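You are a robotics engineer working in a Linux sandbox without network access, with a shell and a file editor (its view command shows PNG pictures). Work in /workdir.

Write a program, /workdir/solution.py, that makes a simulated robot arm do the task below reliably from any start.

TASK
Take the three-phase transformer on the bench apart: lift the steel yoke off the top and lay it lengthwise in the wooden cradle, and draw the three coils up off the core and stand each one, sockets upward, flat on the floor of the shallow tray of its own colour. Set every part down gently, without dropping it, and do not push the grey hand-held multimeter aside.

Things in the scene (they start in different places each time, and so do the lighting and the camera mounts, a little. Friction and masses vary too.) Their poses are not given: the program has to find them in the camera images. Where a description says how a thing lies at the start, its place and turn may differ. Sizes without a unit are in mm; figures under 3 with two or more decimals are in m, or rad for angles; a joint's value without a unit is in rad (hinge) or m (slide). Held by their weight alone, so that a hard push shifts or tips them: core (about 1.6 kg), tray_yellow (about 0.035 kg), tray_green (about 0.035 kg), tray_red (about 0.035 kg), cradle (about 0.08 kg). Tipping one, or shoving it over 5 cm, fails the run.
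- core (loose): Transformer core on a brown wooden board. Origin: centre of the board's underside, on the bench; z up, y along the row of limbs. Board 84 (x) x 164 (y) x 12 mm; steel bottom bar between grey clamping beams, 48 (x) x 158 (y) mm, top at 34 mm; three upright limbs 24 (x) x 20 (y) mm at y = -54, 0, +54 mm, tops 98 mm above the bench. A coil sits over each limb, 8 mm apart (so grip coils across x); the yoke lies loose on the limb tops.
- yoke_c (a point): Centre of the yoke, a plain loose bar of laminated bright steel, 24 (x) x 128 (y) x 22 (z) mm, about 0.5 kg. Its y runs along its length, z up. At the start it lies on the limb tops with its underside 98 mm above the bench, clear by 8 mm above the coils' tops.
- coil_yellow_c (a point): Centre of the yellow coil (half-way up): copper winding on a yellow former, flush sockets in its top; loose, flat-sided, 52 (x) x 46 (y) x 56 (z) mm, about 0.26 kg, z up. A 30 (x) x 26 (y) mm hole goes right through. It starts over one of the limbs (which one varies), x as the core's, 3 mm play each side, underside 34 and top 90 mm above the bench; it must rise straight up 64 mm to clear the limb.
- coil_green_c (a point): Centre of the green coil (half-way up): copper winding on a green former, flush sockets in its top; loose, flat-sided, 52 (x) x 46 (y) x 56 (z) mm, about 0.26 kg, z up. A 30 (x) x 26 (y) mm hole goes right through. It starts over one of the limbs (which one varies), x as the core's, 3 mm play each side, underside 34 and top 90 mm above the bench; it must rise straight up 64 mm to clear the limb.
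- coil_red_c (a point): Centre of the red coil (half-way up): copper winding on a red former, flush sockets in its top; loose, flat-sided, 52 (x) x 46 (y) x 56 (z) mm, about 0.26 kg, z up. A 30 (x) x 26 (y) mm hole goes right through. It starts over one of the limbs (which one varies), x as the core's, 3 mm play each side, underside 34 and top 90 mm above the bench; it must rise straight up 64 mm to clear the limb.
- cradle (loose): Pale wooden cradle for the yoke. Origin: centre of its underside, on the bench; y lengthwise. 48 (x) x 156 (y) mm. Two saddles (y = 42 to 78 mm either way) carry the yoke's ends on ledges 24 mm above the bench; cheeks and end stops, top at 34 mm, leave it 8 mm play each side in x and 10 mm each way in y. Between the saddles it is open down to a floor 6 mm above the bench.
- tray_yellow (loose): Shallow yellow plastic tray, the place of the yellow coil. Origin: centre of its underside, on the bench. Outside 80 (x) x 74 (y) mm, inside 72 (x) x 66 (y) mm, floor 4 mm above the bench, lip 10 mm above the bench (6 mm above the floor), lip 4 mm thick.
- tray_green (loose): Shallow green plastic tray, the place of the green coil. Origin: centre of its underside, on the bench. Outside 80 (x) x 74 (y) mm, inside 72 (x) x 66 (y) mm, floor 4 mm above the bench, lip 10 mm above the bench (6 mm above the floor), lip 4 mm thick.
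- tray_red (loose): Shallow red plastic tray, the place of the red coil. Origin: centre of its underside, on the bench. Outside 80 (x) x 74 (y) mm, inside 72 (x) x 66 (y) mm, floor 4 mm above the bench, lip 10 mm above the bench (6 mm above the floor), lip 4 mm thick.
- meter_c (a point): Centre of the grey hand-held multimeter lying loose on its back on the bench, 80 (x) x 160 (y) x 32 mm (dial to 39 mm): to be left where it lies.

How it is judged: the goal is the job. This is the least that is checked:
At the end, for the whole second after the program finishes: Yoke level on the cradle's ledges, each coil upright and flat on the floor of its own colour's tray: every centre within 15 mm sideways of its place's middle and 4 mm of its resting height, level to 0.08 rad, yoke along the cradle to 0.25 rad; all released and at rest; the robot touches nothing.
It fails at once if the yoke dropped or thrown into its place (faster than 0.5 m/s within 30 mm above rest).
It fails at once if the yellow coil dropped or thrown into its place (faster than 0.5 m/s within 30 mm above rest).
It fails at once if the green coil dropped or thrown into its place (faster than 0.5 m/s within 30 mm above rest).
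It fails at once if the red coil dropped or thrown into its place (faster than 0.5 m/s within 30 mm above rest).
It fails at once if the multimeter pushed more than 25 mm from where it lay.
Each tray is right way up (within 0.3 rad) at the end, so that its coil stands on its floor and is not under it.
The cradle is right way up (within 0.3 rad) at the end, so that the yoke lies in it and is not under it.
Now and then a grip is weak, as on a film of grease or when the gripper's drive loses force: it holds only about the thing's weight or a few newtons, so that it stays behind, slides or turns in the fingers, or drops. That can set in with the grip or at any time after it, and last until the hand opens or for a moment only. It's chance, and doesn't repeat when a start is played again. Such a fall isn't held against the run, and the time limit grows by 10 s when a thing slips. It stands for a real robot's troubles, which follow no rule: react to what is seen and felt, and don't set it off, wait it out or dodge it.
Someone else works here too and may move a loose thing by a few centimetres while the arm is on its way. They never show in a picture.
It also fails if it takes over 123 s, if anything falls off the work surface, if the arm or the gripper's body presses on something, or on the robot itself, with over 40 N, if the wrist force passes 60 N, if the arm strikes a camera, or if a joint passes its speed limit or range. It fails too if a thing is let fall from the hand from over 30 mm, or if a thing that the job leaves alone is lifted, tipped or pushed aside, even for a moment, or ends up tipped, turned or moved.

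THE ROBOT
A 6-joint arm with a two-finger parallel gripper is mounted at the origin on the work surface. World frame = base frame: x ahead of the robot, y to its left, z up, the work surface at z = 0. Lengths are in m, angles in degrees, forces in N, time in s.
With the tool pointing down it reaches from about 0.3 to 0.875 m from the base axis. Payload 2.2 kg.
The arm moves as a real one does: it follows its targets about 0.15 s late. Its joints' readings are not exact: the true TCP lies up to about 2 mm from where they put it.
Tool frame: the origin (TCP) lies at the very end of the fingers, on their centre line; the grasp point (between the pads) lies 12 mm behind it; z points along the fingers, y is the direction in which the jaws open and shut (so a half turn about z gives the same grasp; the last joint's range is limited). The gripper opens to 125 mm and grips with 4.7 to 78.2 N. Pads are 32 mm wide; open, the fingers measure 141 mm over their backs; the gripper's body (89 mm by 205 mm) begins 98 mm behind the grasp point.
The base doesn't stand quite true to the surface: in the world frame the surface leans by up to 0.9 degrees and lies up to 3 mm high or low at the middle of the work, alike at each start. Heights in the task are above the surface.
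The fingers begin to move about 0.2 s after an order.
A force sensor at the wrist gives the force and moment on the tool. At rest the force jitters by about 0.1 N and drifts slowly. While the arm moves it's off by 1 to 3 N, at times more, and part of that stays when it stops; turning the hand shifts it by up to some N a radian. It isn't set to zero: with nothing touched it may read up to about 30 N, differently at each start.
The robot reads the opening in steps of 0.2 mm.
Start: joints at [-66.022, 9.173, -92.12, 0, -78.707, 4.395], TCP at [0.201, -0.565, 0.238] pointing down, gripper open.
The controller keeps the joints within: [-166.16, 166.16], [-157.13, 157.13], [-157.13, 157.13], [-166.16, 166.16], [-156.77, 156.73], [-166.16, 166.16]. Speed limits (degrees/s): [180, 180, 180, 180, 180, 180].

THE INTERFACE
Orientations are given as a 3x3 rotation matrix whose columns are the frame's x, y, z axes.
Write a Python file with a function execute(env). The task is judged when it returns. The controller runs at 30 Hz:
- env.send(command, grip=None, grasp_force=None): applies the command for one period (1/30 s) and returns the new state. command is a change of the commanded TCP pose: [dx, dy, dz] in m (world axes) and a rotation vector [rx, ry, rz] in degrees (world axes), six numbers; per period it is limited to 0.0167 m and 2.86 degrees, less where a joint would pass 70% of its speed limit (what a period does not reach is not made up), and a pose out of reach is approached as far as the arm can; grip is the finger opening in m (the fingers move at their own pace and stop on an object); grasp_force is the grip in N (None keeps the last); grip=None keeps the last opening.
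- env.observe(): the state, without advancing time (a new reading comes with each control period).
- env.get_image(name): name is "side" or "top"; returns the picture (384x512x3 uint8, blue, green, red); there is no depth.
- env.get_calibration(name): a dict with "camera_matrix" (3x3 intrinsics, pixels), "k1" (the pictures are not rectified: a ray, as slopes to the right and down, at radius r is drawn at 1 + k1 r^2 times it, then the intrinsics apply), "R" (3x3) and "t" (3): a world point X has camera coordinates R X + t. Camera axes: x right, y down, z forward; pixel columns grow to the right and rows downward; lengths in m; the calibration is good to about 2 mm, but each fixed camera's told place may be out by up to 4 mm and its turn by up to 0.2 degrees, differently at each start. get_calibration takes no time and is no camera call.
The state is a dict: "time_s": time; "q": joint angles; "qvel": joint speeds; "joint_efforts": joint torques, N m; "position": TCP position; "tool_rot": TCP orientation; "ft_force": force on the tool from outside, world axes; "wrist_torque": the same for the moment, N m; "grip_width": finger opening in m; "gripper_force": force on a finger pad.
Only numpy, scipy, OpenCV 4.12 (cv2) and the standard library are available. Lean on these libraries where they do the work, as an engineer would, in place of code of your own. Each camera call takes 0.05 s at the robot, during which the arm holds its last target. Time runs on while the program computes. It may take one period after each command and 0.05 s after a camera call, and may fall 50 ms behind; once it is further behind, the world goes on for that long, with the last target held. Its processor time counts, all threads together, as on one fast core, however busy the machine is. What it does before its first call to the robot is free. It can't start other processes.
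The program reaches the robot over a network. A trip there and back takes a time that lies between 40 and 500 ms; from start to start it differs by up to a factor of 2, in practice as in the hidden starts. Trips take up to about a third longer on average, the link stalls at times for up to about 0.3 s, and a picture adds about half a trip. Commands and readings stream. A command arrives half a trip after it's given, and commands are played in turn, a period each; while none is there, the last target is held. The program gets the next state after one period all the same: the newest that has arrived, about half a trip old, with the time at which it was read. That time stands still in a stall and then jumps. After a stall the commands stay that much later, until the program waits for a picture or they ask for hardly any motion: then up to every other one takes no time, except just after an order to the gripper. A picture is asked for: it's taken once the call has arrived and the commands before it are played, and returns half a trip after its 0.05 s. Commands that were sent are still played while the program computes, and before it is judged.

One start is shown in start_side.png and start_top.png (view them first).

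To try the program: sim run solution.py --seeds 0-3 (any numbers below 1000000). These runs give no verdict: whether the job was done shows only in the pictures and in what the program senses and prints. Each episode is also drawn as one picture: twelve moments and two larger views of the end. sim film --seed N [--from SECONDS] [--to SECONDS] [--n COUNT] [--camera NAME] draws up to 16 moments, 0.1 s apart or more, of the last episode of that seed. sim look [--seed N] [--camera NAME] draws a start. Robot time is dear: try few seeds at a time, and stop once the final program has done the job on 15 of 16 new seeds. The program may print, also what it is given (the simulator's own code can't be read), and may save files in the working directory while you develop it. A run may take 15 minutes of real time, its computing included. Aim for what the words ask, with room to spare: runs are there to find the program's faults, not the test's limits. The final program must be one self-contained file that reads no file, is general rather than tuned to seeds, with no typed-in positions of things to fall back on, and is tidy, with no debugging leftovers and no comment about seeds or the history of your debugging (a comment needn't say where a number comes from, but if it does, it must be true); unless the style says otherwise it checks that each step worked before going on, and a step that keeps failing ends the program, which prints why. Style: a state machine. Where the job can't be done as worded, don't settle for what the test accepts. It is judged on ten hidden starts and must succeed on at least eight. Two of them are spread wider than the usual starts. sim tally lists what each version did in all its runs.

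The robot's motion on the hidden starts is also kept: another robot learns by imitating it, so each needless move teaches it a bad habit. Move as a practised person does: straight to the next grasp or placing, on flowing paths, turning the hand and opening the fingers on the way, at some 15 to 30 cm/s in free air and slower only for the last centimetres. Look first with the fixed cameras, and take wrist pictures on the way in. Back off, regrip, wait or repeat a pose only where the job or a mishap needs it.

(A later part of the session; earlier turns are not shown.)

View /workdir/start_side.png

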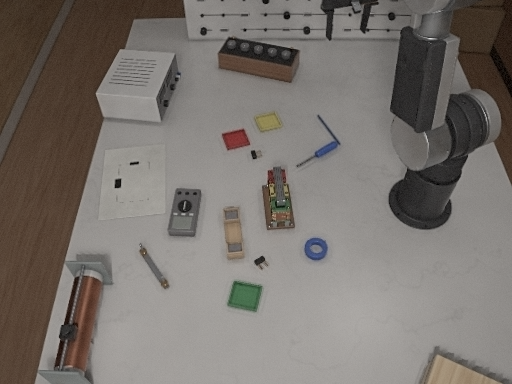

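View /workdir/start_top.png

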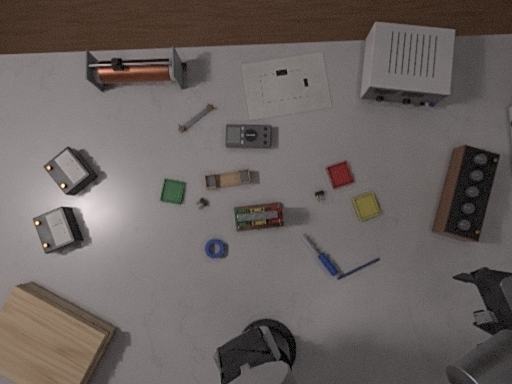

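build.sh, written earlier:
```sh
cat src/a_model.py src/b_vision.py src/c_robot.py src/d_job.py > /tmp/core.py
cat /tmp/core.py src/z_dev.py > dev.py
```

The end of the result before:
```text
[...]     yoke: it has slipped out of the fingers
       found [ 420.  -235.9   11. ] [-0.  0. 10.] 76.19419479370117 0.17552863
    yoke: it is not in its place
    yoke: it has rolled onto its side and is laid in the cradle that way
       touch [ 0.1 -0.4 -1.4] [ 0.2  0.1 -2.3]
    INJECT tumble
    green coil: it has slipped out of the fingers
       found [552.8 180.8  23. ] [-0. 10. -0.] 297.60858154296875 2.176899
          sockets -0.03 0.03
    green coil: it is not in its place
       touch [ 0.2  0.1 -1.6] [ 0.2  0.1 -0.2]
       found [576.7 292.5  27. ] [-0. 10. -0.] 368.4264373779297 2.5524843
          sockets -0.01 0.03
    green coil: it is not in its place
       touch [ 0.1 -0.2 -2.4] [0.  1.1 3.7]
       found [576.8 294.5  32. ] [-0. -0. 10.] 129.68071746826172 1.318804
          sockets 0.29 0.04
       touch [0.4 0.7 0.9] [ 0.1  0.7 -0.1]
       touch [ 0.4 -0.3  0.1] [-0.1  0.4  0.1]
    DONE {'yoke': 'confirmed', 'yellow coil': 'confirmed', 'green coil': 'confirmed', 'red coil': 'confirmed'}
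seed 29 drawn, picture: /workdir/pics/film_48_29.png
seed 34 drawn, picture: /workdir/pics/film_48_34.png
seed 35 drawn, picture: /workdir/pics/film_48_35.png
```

```bash
cd /workdir && sh build.sh && wc -l solution.py && cat src/d_job.py
```

```bash
cd /workdir && cat src/a_model.py src/c_robot.py
```

```bash
cd /workdir && cat src/b_vision.py
```

```text
1528 solution.py


# ---------------------------------------------------------------- planning

PLACE_OF = {"yoke": "cradle", **{f"{c} coil": f"{c} tray" for c in COLOURS}}
CLUTTER = 45 * MM       # everything else in the work area is lower, the multimeter included
SLACK = 22 * MM         # room under a carried part, in case it slides down in the fingers
ROUNDING = 30 * MM


def resting(name, place):
    """A part at rest in the middle of its place."""
    floor = CRADLE_LEDGE if name == "yoke" else TRAY_FLOOR
    return Thing(name, place.point([0, 0, floor + SHAPES[name].half[2]]), place.R)


def in_place(part, place, doubt=2 * MM):
    """Whether a part is the right way up inside the cheeks or the lip of its place."""
    inside = np.array((20, 74) if part.name == "yoke" else (36, 33)) * MM
    return ((np.abs(place.local(part.hull()[::2])[:, :2]) < inside + doubt).all()
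            and angle(part.R[:, 2], EZ) < 0.1 and abs(part.p[2] - resting(part.name, place).p[2]) < 5 * MM)


def hand_fits(pose, opening, others):
    """Whether the open hand can come straight down to a pose."""
    tool = tool_rotation(pose)
    tips = np.vstack([finger.point(finger.shape.lattice) for finger in fingers(pose[:3], tool, opening)])
    body = np.vstack([pose[:3] + (centre + LATTICE * half) @ tool.T for centre, half in HAND_BLOCKS])
    points = np.vstack([tips, tips + 0.04 * EZ, body])
    return body[:, 2].min() > CLUTTER and not any(
        thing.holds(points, MM) for thing in others if np.linalg.norm(thing.p - pose[:3]) < 0.3)


def transit(start, end, hang, radius, others):
    """Corner poses of a way up, over and down for a load that hangs below the TCP."""
    points = np.linspace(start[:3], end[:3], 20) * (1, 1, 0)
    need = np.full(len(points), CLUTTER)
    for thing in others:
        low, high = (f((thing.hull() - thing.p) @ turn(EZ * heading(thing.R[:, 0])), axis=0)[:2]
                     for f in (np.min, np.max))
        local = ((points - thing.p) @ turn(EZ * heading(thing.R[:, 0])))[:, :2]
        over = np.linalg.norm(local - np.clip(local, low, high), axis=1) < radius
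        need[over] = np.maximum(need[over], thing.top())
    need += hang + SLACK
    heights = np.array([need[0] + ROUNDING, max(need[-1], end[2]) + ROUNDING])
    if start[2] > need[0]:
        heights[0] = start[2]
    heights += max((need - np.linspace(*heights, len(need))).max(), 0)
    return [raised(start, heights[0]), raised(end, heights[1]), end]


class Plan:
    """One way to take a part and put it down: jaw axis, hand poses, and the part's final pose."""

    def __init__(self, part, goal, axis, sign, tilt, seated):
        self.axis, self.seated = axis, seated
        self.part_upright = part.R[2, 2] > 0.95
        self.width = 2 * part.shape.half[axis]
        self.opening = 0.095 if seated else self.width + 0.026
        jaw = sign * part.R[:, axis]
        self.pick = np.r_[part.p, heading(jaw) + np.pi / 2, tilt]
        tool = tool_rotation(self.pick)
        self.pick[:3] += tool[:, 2] * (7 if part.name == "yoke" else 4) * MM
        self.in_hand = (part.p - self.pick[:3]) @ tool, tool.T @ part.R
        self.aim(goal)

    def aim(self, goal, near_yaw=0.0):
        self.goal = goal
        tool = goal.R @ self.in_hand[1].T
        yaw = heading(tool[:, 1]) + np.pi / 2
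        level = tool_rotation([0, 0, 0, yaw, 0])
        self.place = np.r_[goal.p, nearest_turn(yaw, near_yaw),
                           np.arctan2(tool[:, 2] @ level[:, 0], tool[:, 2] @ level[:, 2])]
        self.place[:3] -= tool_rotation(self.place) @ self.in_hand[0]

    def part_at(self, tcp, tool):
        return Thing(self.goal.name, tcp + tool @ self.in_hand[0], tool @ self.in_hand[1])

    def hang(self, pose):
        return pose[2] - self.part_at(pose[:3], tool_rotation(pose)).bottom()


def nearest_turn(yaw, near):
    return yaw + np.round((near - yaw) / (2 * np.pi)) * 2 * np.pi


def laid_in(part, home, jaw):
    """The four ways to put a part squarely in its place, with the same face down as it has."""
    for quarter in range(4):
        spun = part.moved(0, EZ * (heading(home.R[:, 0]) + quarter * np.pi / 2 - heading(jaw)))
        yield Thing(part.name, home.p + EZ * (home.bottom() - home.p[2] + part.p[2] - part.bottom()), spun.R)


def ways_to_move(part, home, seated, detour):
    """Yield (cost, jaw axis, its sign, tilt of the hand, goal) for the ways to move a part on."""
    flattest = int(abs(part.R[2, 1]) < abs(part.R[2, 0]))
    axes = [k for k in (0, 1) if abs(part.R[2, k]) < 0.5] or [flattest]
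    for axis, sign in itertools.product([0] if seated or part.name == "yoke" else axes, (1, -1)):
        level = tool_rotation([0, 0, 0, heading(sign * part.R[:, axis]) + np.pi / 2, 0])
        jaw = level[:, 1]
        lean = np.arctan2(-part.R[:, 2] @ level[:, 0], part.R[2, 2])    # about the jaws' axis
        if detour:
            # Only shift the part, so that a leaning hand has room for the next move.
            for goal in laid_in(part, home, jaw):
                yield 0, axis, sign, 0.0, goal
        elif abs(lean) > 2.1:
            # Upside down: lay it on its side first.
            for way in (1, -1):
                for goal in laid_in(part.moved(0, jaw * (way * np.pi / 2 - lean)), home, jaw):
                    yield 0, axis, sign, way * np.pi / 4, goal
        else:
            spins = [(0, 0), (0, 180)]
            if part.name != "yoke":
                spins += [(2, a + b) for a in (0, 180) for b in (-8, 8)] + [(3, 90), (3, 270)]
            for share, (cost, spin) in itertools.product([1] if abs(lean) < 0.5 else [0.5, 0.4, 0.6], spins):
                yield cost, axis, sign, lean * share, home.moved(0, EZ * np.radians(spin))


def workable_plans(part, home, others, pose, seated=False, avoid=None, detour=False):
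    """Yield the plans that the arm can carry out, those with the least turning first."""
    ranked = []
    for cost, axis, sign, tilt, goal in ways_to_move(part, home, seated, detour):
        plan = Plan(part, goal, axis, sign, tilt, seated)
        if not (seated or (reachable(plan.pick) and reachable(plan.place))):
            continue
        for laps in itertools.product((0, 1, -1), repeat=2):
            pick = nearest_turn(plan.pick[3], pose[3]) + 2 * np.pi * laps[0]
            put = nearest_turn(plan.place[3], pick) + 2 * np.pi * laps[1]
            if max(abs(pick - pose[3]), abs(put - pick)) < 5:
                effort = abs(pick - pose[3]) + abs(put - pick) + abs(tilt) + abs(plan.place[4])
                ranked.append((cost + effort + 30 * (axis == avoid), pick, put, plan))
    for _, pick, put, plan in sorted(ranked, key=lambda entry: entry[0]):
        plan.pick[3], plan.place[3] = pick, put
        if not (seated or (hand_fits(plan.pick, plan.opening, others)
                           and hand_fits(plan.place, plan.width + 0.02, others))):
            continue
        if reachable(raised(pose, 0.16), raised(plan.pick, 0.16), raised(plan.place, 0.16)):
            yield plan


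def plan_move(part, place, others, pose, seated, avoid):
    """The best plan that brings a part into its place, or a step nearer to it."""
    home = resting(part.name, place)
    for detour in False, True:
        for plan in workable_plans(part, home, others, pose, seated, avoid, detour):
            if in_place(plan.goal, place) or next(workable_plans(plan.goal, home, others, plan.place), None):
                return plan
    raise Failure(f"the hand has no way to take the {part.name} where it lies")


# ---------------------------------------------------------------- the job

GRIP_FORCE = 20.0
WEIGHT = {"yoke": 4.9, "coil": 2.6}     # newtons
MOST_TRIES = 8


class Job:
    """The state machine. Each state is a method that returns the next one."""

    def __init__(self, env):
        self.robot = Robot(env)
        self.cameras = {name: Camera(env.get_calibration(name)) for name in ("top", "side")}
        self.things = {}
        # seated (on the core), loose (elsewhere), held, astray (to be looked for), placed, confirmed
        self.status = dict.fromkeys(PLACE_OF, "seated")
        self.tries = dict.fromkeys(PLACE_OF, 0)
        self.avoid = None       # the present part's jaw axis, if the fingers met an obstacle that way
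        self.regained = False   # the hand's target has just been seen from a distance
        self.sureness = 0.0     # evidence so far on which end of the present coil has the sockets
        self.hand_sightings = 0
        self.name = self.plan = self.sag = None

    def run(self):
        state = self.survey
        while state:
            log(f"{self.robot.time:.2f} {state.__name__} {self.name}")
            state = state()

    # -- helpers

    def parts(self, *status):
        return [name for name in PLACE_OF if self.status[name] in status]

    def others(self, *names):
        unknown = self.parts("held", "astray")
        return [thing for name, thing in self.things.items() if name not in names and name not in unknown]

    def setback(self, why, status="astray"):
        """Note that a step has failed for the present part."""
        print(f"{self.name}: {why}")
        self.status[self.name] = status
        self.tries[self.name] += 1
        if self.tries[self.name] >= MOST_TRIES:
            raise Failure(f"the {self.name} keeps failing: {why}")

    def in_hand(self, tcp):
        """The part in the hand, if any, and the fingers."""
        held = [self.plan.part_at(tcp, self.robot.tool)] if self.parts("held") else []
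        return held + fingers(tcp, self.robot.tool, self.robot.width)

    def past_hand(self, view, tcp):
        *held, left, right = self.in_hand(tcp)
        outlines = [finger.point(CORNERS * (0.02, 0.007, 0.056) - EZ * 0.053) for finger in (left, right)]
        return view.without(outlines + [part.point(part.shape.hull + CORNERS * 4 * MM) for part in held])

    def prospect(self, name, pose):
        """What a camera would have in sight with the hand at a pose."""
        camera, tool = self.cameras[name], tool_rotation(pose)
        return View(camera, None, camera.past_arm(joint_angles(pose[:3], tool), pose[:3], tool))

    def look(self, name):
        """Take a picture; return it with the hand masked, with the hand left in, and the TCP."""
        robot, camera = self.robot, self.cameras[name]
        image, tcp = robot.picture(name)
        view = View.of(camera, image, camera.past_arm(robot.q, tcp, robot.tool))
        return self.past_hand(view, tcp), view, tcp

    def look_both(self):
        return [self.look(name)[0] for name in self.cameras]

    def follow(self, names, side):
        """Update things that someone may have moved; False if they are not seen."""
        group, others = [self.things[name] for name in names], self.others(*names)
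        found = track([side], group, others) if side.in_sight(group) > 0.5 else None
        if found is None or (side.in_sight(found) < 0.7 and np.linalg.norm(found[0].p - group[0].p) > 4 * MM):
            found = track([side, self.look("top")[0]], group, others)
        regained, self.regained = self.regained, False
        if found is None:
            return regained
        shift = np.linalg.norm(found[0].p - group[0].p)
        log("   follow", names[0], round(side.in_sight(group), 2), (found[0].p - group[0].p) * 1e3, np.degrees(turn_between(group[0].R, found[0].R))[2:])
        if shift > 2.5 * MM or angle(found[0].R[:, 0], group[0].R[:, 0]) > 0.06:
            self.things.update(zip(names, found))
        return True

    def align_hand(self, view, tcp):
        """Correct the hand's place across the side camera's view from where it shows."""
        group = self.in_hand(tcp)
        across = unit(view.camera.R[0] * (1, 1, 0))
        moves = np.array([np.r_[across, 0, 0, 0], np.r_[EZ, 0, 0, 0]]) * 2 * MM
        miss = (fit([view], group, self.others(), moves, rounds=5)[0].p - group[0].p) @ across
        limit = 3 * MM if self.hand_sightings else 8 * MM
        self.hand_sightings += 1
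        log("   hand", round(miss * 1e3, 1), self.robot.offset * 1e3)
        self.robot.shift_frame(across * np.clip(miss, -limit, limit) / min(self.hand_sightings + 0.15, 4))

    def review(self, views):
        """Confirm the placed parts that the pictures show well, or mark them astray."""
        for name in self.parts("placed"):
            names = [PLACE_OF[name], name]
            group, others = [self.things[n] for n in names], self.others(*names)
            clear = [view for view in views if view.in_sight(group) > 0.8]
            if not clear:
                continue
            place, part = track(clear, group, others) or group
            part, = fit(clear, [part], others + [place])
            place, = fit(clear, [place], others + [part], rounds=2)
            self.things.update(zip(names, (place, part)))
            evidence = stands_out(clear, part, others + [place])
            log("   review", name, len(clear), place.local(part.p) * 1e3, round(evidence, 2), in_place(part, place))
            self.status[name] = "confirmed" if in_place(part, place) and evidence > 0.1 else "astray"

    def go(self, end, hang=0.0, radius=0.06, lift_off=False, trouble=lambda: None):
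        """Go up, over and down to a pose."""
        robot = self.robot
        poses = transit(robot.pose, end, hang, radius, self.others())
        speeds = [0.16 if hang else SPEED] + [0.6 * SPEED if leaning(robot.pose, end) else SPEED] * 2
        if lift_off:
            # A gentle start keeps the hand from swinging sideways against the limb.
            poses, speeds = [raised(robot.pose, robot.pose[2] + 9 * MM)] + poses, [0.035] + speeds
        return robot.move(poses, speeds, trouble, rounding=ROUNDING if hang else 1.5 * ROUNDING)

    def stand_clear(self, clear):
        """Go to the nearest pose from which clear(views) rates the cameras' sight as good."""
        start = self.robot.pose
        poses = [np.r_[start[:2], max(start[2], 0.16), start[3], 0]]
        for swing in (-0.3, 0.3, -0.5, 0.5, -0.75, 0.75, -1.1, 1.1):
            p = turn(EZ * swing) @ unit(start[:3] * (1, 1, 0)) * np.clip(np.hypot(*start[:2]), 0.45, 0.6)
            if abs(heading(p)) < 1.25:
                poses.append(np.r_[p[:2], 0.19, start[3] + swing, 0])
        best = (-1.0, poses[0])
        for pose in poses:
            rating = clear([self.prospect(name, pose) for name in self.cameras])
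            if rating > best[0] and reachable(poses[0], pose):
                best = (rating, pose)
            if best[0] >= 1:
                break
        lift = raised(start, poses[0][2])
        self.robot.move([lift, best[1]], [SPEED] * 2, rounding=1.5 * ROUNDING)

    def let_go(self):
        robot = self.robot
        held = robot.width
        robot.opening = min(held + 0.024, 0.125)
        if not robot.wait(1.5, lambda: robot.width > min(held + 3 * MM, 0.12)):
            raise Failure("the gripper does not open")

    def carrying_trouble(self):
        if self.robot.width < 0.6 * self.plan.width:
            return "lost"
        return "bump" if np.linalg.norm(self.robot.load()) > 20 else None

    # -- states

    def survey(self):
        self.things = survey(*(self.look(name)[1] for name in ("top", "side")))
        return self.choose

    def choose(self):
        waiting = self.parts("astray") or self.parts("loose") or self.parts("seated")
        if not waiting:
            return self.inspect if self.parts("placed") else None
        name = min(waiting, key=lambda n: -1 if n == "yoke" else
                   np.linalg.norm(self.things[n].p - self.things[PLACE_OF[n]].p))
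        if name != self.name:
            self.name, self.avoid, self.sureness = name, None, 0.12
        return self.find if self.status[name] == "astray" else self.approach

    def make_plan(self):
        self.plan = plan_move(self.things[self.name], self.things[PLACE_OF[self.name]], self.others(self.name),
                              self.robot.pose, self.status[self.name] == "seated", self.avoid)

    def approach(self):
        """Come over the part, and look once more from there."""
        robot, seated = self.robot, self.status[self.name] == "seated"
        self.make_plan()
        open_above = robot.pose[2] + 0.035 if robot.pose[2] < LIMB_TOP else 0

        def open_on_the_way():
            if robot.tcp[2] > open_above:
                robot.opening = self.plan.opening

        top = max(self.things[self.name].top(), LIMB_TOP if seated else CLUTTER)
        self.go(raised(self.plan.pick, top + 0.03), trouble=open_on_the_way)
        robot.opening = self.plan.opening
        side, with_hand, tcp = self.look("side")
        if seated:
            core = self.things["core"]
            if not self.follow(["core", *self.parts("seated")], side):
                self.setback("the transformer is not seen from above it", "seated")
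                return self.regain
            self.align_hand(with_hand, tcp)
            if self.things["core"] is not core:
                self.make_plan()
        robot.catch_up()
        return self.grasp

    def grasp(self):
        robot, plan = self.robot, self.plan
        robot.unloaded = robot.force
        seated = self.status[self.name] == "seated"
        stop = plan.pick[2] if seated else max(plan.pick[2], CLUTTER)
        blocked = robot.move([raised(plan.pick, robot.pose[2] - 0.01), raised(plan.pick, stop)],
                             [0.15, 0.15 if seated else 0.05],
                             lambda: "bump" if robot.load()[2] > 8 else None, rounding=0.01)
        if not (blocked or seated) and robot.creep_down(0, plan.pick[2], 4):
            blocked = robot.tcp[2] > plan.pick[2] + 6 * MM
        if blocked:
            self.avoid = plan.axis
            self.setback("the fingers met something on the way down", "seated" if seated else "astray")
            return self.choose

        robot.opening, robot.squeeze = 0.0, GRIP_FORCE
        robot.step()
        # The fingers take a moment to start: time for a picture of what was put down before.
        placed = [self.things[name] for name in self.parts("placed")]
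        sights = {name: max([self.prospect(name, robot.pose).in_sight([part]) for part in placed] + [0])
                  for name in self.cameras}
        best = max(sights, key=sights.get)
        views = [self.look(best)[0]] if sights[best] > 0.9 else []
        robot.wait(0.1 if views else 0.25)
        robot.unloaded, droop = robot.force, robot.tcp - robot.pose[:3]
        self.review(views)
        firm = robot.wait(1.2, lambda: robot.pad_force > 0.6 * GRIP_FORCE)
        robot.step()
        log("   grip", robot.width, robot.pad_force, robot.load(), droop * 1e3)
        if not firm or abs(robot.width - plan.width) > (3 if seated else 11) * MM:
            self.setback(f"no proper grip ({robot.width / MM:.0f} mm, {robot.pad_force:.0f} N)")
            robot.opening = plan.opening
            robot.wait(1.5, lambda: robot.width > plan.opening - 5 * MM)
            return self.choose

        if self.name == "yoke" and not seated and robot.width < 23 * MM:
            print("yoke: it has rolled onto its side and is laid in the cradle that way")
        jaw = robot.tool[:, 1]
        for _ in range(20):     # give way if the part is being pressed against its limb
            if abs(robot.load() @ jaw) < 5:
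                break
            robot.step(robot.pose + np.r_[jaw * np.sign(robot.load() @ jaw) * 0.25 * MM, 0, 0])
        robot.droop = np.clip(droop, -2 * MM, 2 * MM)
        self.status[self.name] = "held"
        return self.carry

    def carry(self):
        """Lift the part, take it over its place, and look at both."""
        robot, plan = self.robot, self.plan
        hang = max(plan.hang(pose) for pose in np.linspace(plan.pick, plan.place, 3))
        radius = np.linalg.norm(plan.goal.shape.half[:2]) + 0.01
        event = self.go(raised(plan.place, plan.place[2] + 0.05), hang, radius, True, self.carrying_trouble)
        if event:
            return self.drop if event == "lost" else self.put_back
        side, with_hand, tcp = self.look("side")
        if not self.aim(side) and not leaning(plan.place):      # a leaning hand may hide the place
            self.setback(f"the {PLACE_OF[self.name]} is not seen from above it", "held")
            return self.regain
        if not leaning(plan.pick, plan.place):
            self.align_hand(with_hand, tcp)
        part, *pair = self.in_hand(tcp)
        slips = np.array([np.r_[EZ * 2 * MM, 0, 0, 0], np.r_[0, 0, 0, robot.tool[:, 1] * 0.07]])
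        seen, = fit([with_hand], [part], self.others() + pair, slips, rounds=6, pull=0.5)
        self.sag = part.bottom() - seen.bottom()
        log("   sag", round(self.sag * 1e3, 1), (seen.p - part.p) * 1e3)
        robot.catch_up()
        return self.set_down

    def aim(self, side):
        """Aim the plan at where the part's place is now; False if that is not seen."""
        before = self.things[PLACE_OF[self.name]]
        if not self.follow([before.name], side):
            return False
        self.retarget(before)
        return True

    def retarget(self, before):
        plan, after = self.plan, self.things[before.name]
        goal, yaw = plan.goal, plan.place[3]
        spin = turn_between(before.R, after.R)
        spin[2] = (spin[2] + np.pi / 2) % np.pi - np.pi / 2
        for share in (1, 0.5, 0):
            plan.aim(goal.moved(after.p - before.p, spin * share), yaw)
            if not spin.any() or reachable(self.robot.pose, plan.place):
                break

    def set_down(self):
        robot, plan = self.robot, self.plan
        z = plan.place[2]
        robot.unloaded = robot.force + EZ * WEIGHT[self.name.split()[-1]]
        early = 4 * MM if plan.seated and self.sag < 7 * MM else np.clip(self.sag + 8 * MM, 0.016, 0.04)
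        level = np.linalg.norm(plan.place[:2] - robot.pose[:2]) > 0.04
        corner = raised(plan.place, robot.pose[2] - (0 if level else 0.01))

        def trouble():
            return "bump" if robot.load()[2] > 5 else self.carrying_trouble()

        if robot.move([corner, raised(plan.place, z + early)], [0.15, 0.12], trouble,
                      rounding=0.01, end_speed=CREEP) == "lost":
            return self.drop
        robot.creep_down(z, z - 8 * MM, 2.5)
        high = robot.tcp[2] - z
        log("   touch", (robot.tcp - plan.place[:3]) * 1e3, robot.load())
        if self.carrying_trouble() == "lost":
            return self.drop
        if high > 3.5 * MM:
            # It has either met the rim or shifted in the fingers.
            aimed = plan.place
            if self.aim(self.look("side")[0]) and np.linalg.norm(plan.place[:2] - aimed[:2]) > 4 * MM:
                self.setback("its place has moved", "held")
                robot.move([raised(robot.pose, robot.tcp[2] + 0.03)], [0.12])
                return self.set_down
        if high > 8 * MM:
            # Ease the grip and press on, so that the part can swing level.
            robot.squeeze = 5.0
            robot.wait(0.3)
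            robot.creep_down(z, z - MM, 14)
            log("   seat", (robot.tcp - plan.place[:3]) * 1e3, robot.load())
        self.let_go()
        self.things[self.name] = plan.goal
        plain = self.name == "yoke" or (plan.part_upright and plan.goal.R[2, 2] > 0.95 and -4 * MM < high < 8 * MM)
        self.status[self.name] = "placed" if plain else "astray"
        return self.choose

    def inspect(self):
        """Raise the hand and check what has not been seen in its place yet."""
        groups = [[self.things[PLACE_OF[name]], self.things[name]] for name in self.parts("placed")]
        self.stand_clear(lambda views: min(max(view.in_sight(group) for view in views) for group in groups) / 0.9)
        self.review(self.look_both())
        for name in self.parts("placed"):
            self.status[name] = "astray"
        return self.choose

    # -- states for mishaps

    def drop(self):
        """The fingers have closed on nothing: see whether the part has stayed on the core."""
        robot, name = self.robot, self.name
        self.setback("it has slipped out of the fingers")
        robot.opening = self.plan.opening
        was, self.sureness = self.things[name], 0.03
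        if np.linalg.norm(robot.tcp[:2] - was.p[:2]) > 0.02:
            self.things[name] = Thing(name, robot.tcp, was.R)
        elif self.seat_of(was):
            robot.move([raised(robot.pose, max(robot.pose[2], was.top() + 0.06))], [SPEED])
            side, others = self.look("side")[0], self.others()
            part, = fit([side], [was], others)
            evidence = stands_out([side], part, others)
            log("   stayed", (part.p - was.p) * 1e3, evidence)
            if side.in_sight([was]) > 0.7 and self.seat_of(part) and evidence > 0.3:
                self.status[name] = "seated"
        return self.choose

    def seat_of(self, part):
        """The seat on the core that a part is in, or None."""
        for y in [0.0] if part.name == "yoke" else LIMB_Y:
            seat = on_core(part.name, self.things["core"], y)
            if (np.linalg.norm(part.p - seat.p) < 6 * MM and angle(part.R[:, 2], EZ) < 0.2
                    and abs(part.R[:, 0] @ seat.R[:, 0]) > 0.98):
                return seat
        return None

    def put_back(self):
        """The carried part has caught on something: set it down there and start over."""
        robot = self.robot
        robot.creep_down(0, self.plan.hang(robot.pose), 2.5)
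        self.things[self.name] = self.plan.part_at(robot.tcp, robot.tool)
        self.let_go()
        self.setback("it caught on something")
        return self.choose

    def regain(self):
        """Get the arm out of the cameras' way and look for the core or the place again."""
        held = self.status[self.name] == "held"
        names = [PLACE_OF[self.name]] if held else ["core", *self.parts("seated")]
        group = [self.things[name] for name in names]
        self.stand_clear(self.sight_of(group[0].p))
        found = track(self.look_both(), group, self.others(*names), 0.15)
        if found is None:
            raise Failure(f"the {names[0]} cannot be found")
        self.things.update(zip(names, found))
        self.regained = True
        if held:
            self.retarget(group[0])
        return self.carry if held else self.approach

    @staticmethod
    def sight_of(centre):
        points = np.r_[centre[:2], 0.03] + LATTICE * (0.07, 0.07, 0.03)
        return lambda views: min(view.share_seen(points) for view in views) / 0.95

    def update_supports(self, views, fallen):
        """Follow the core, the trays and the cradle, which a falling part may have shifted."""
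        groups = [["core", *self.parts("seated")]]
        groups += [[place] + [name] * (name in self.parts("placed", "confirmed"))
                   for name, place in PLACE_OF.items()]
        for names in groups:
            group, others = [self.things[name] for name in names], self.others(*names) + fallen
            if max(view.in_sight(group) for view in views) < 0.4:
                continue
            found = track(views, group, others)
            if not found and names == ["cradle"] and not fallen:
                found = track(views, group + [resting("yoke", group[0])], others)
            if not found and names[0] != "core" and not fallen:
                found = track(views, group, others, radius=0.25, sweep=88)
            if found and np.abs(found[0].hull() - group[0].hull()).max() > 2 * MM:
                self.things.update(zip(names, found))

    def sockets_first(self, views, coil):
        """Decide which end of a coil has the sockets, from the pictures and from what was known."""
        others = self.others()
        evidence = socket_contrast(views, coil, others) - socket_contrast(views, flipped(coil), others)
        log("      sockets", round(evidence, 2), round(self.sureness, 2))
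        evidence += self.sureness * (coil.R[:, 2] @ self.things[coil.name].R[:, 2])
        self.sureness = min(abs(evidence), 0.12)
        return coil if evidence >= 0 else flipped(coil)

    def find(self):
        """Look for a part with both cameras, whichever way it lies."""
        name, centre = self.name, self.things[self.name].p
        self.stand_clear(self.sight_of(centre))
        views = self.look_both()
        self.update_supports(views, [])
        for radius in 0.22, 0.4:
            part, score = locate(views, resting(name, self.things[PLACE_OF[name]]), self.others(), centre, radius)
            log("   found", part.p * 1e3, part.R[2] * 10, score, stands_out(views, part, self.others()))
            if score > (15 if name == "yoke" else 30):
                break
        else:
            raise Failure(f"the {name} cannot be found")
        if name != "yoke":
            part = self.sockets_first(views, part)
        self.things[name] = part
        if min(view.in_sight([part]) for view in views) < 0.7 and np.linalg.norm(part.p - centre) > 0.04:
            self.setback("it is partly hidden")
            return self.find
        self.update_supports(views, [part])
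        if self.seat_of(part):
            self.things[name] = self.seat_of(part).moved((part.p - self.seat_of(part).p) * (1, 1, 0))
            self.status[name] = "seated"
        elif in_place(part, self.things[PLACE_OF[name]], doubt=-MM):
            self.status[name] = "confirmed"
        else:
            self.things[name] = part.moved(-EZ * part.bottom() * (part.bottom() < 3 * MM))
            self.setback("it is not in its place", "loose")
        return self.choose


def execute(env):
    try:
        Job(env).run()
        print("Done: the yoke is in the cradle and the coils are in their trays.")
    except Failure as why:
        print("Stopped:", why)
```

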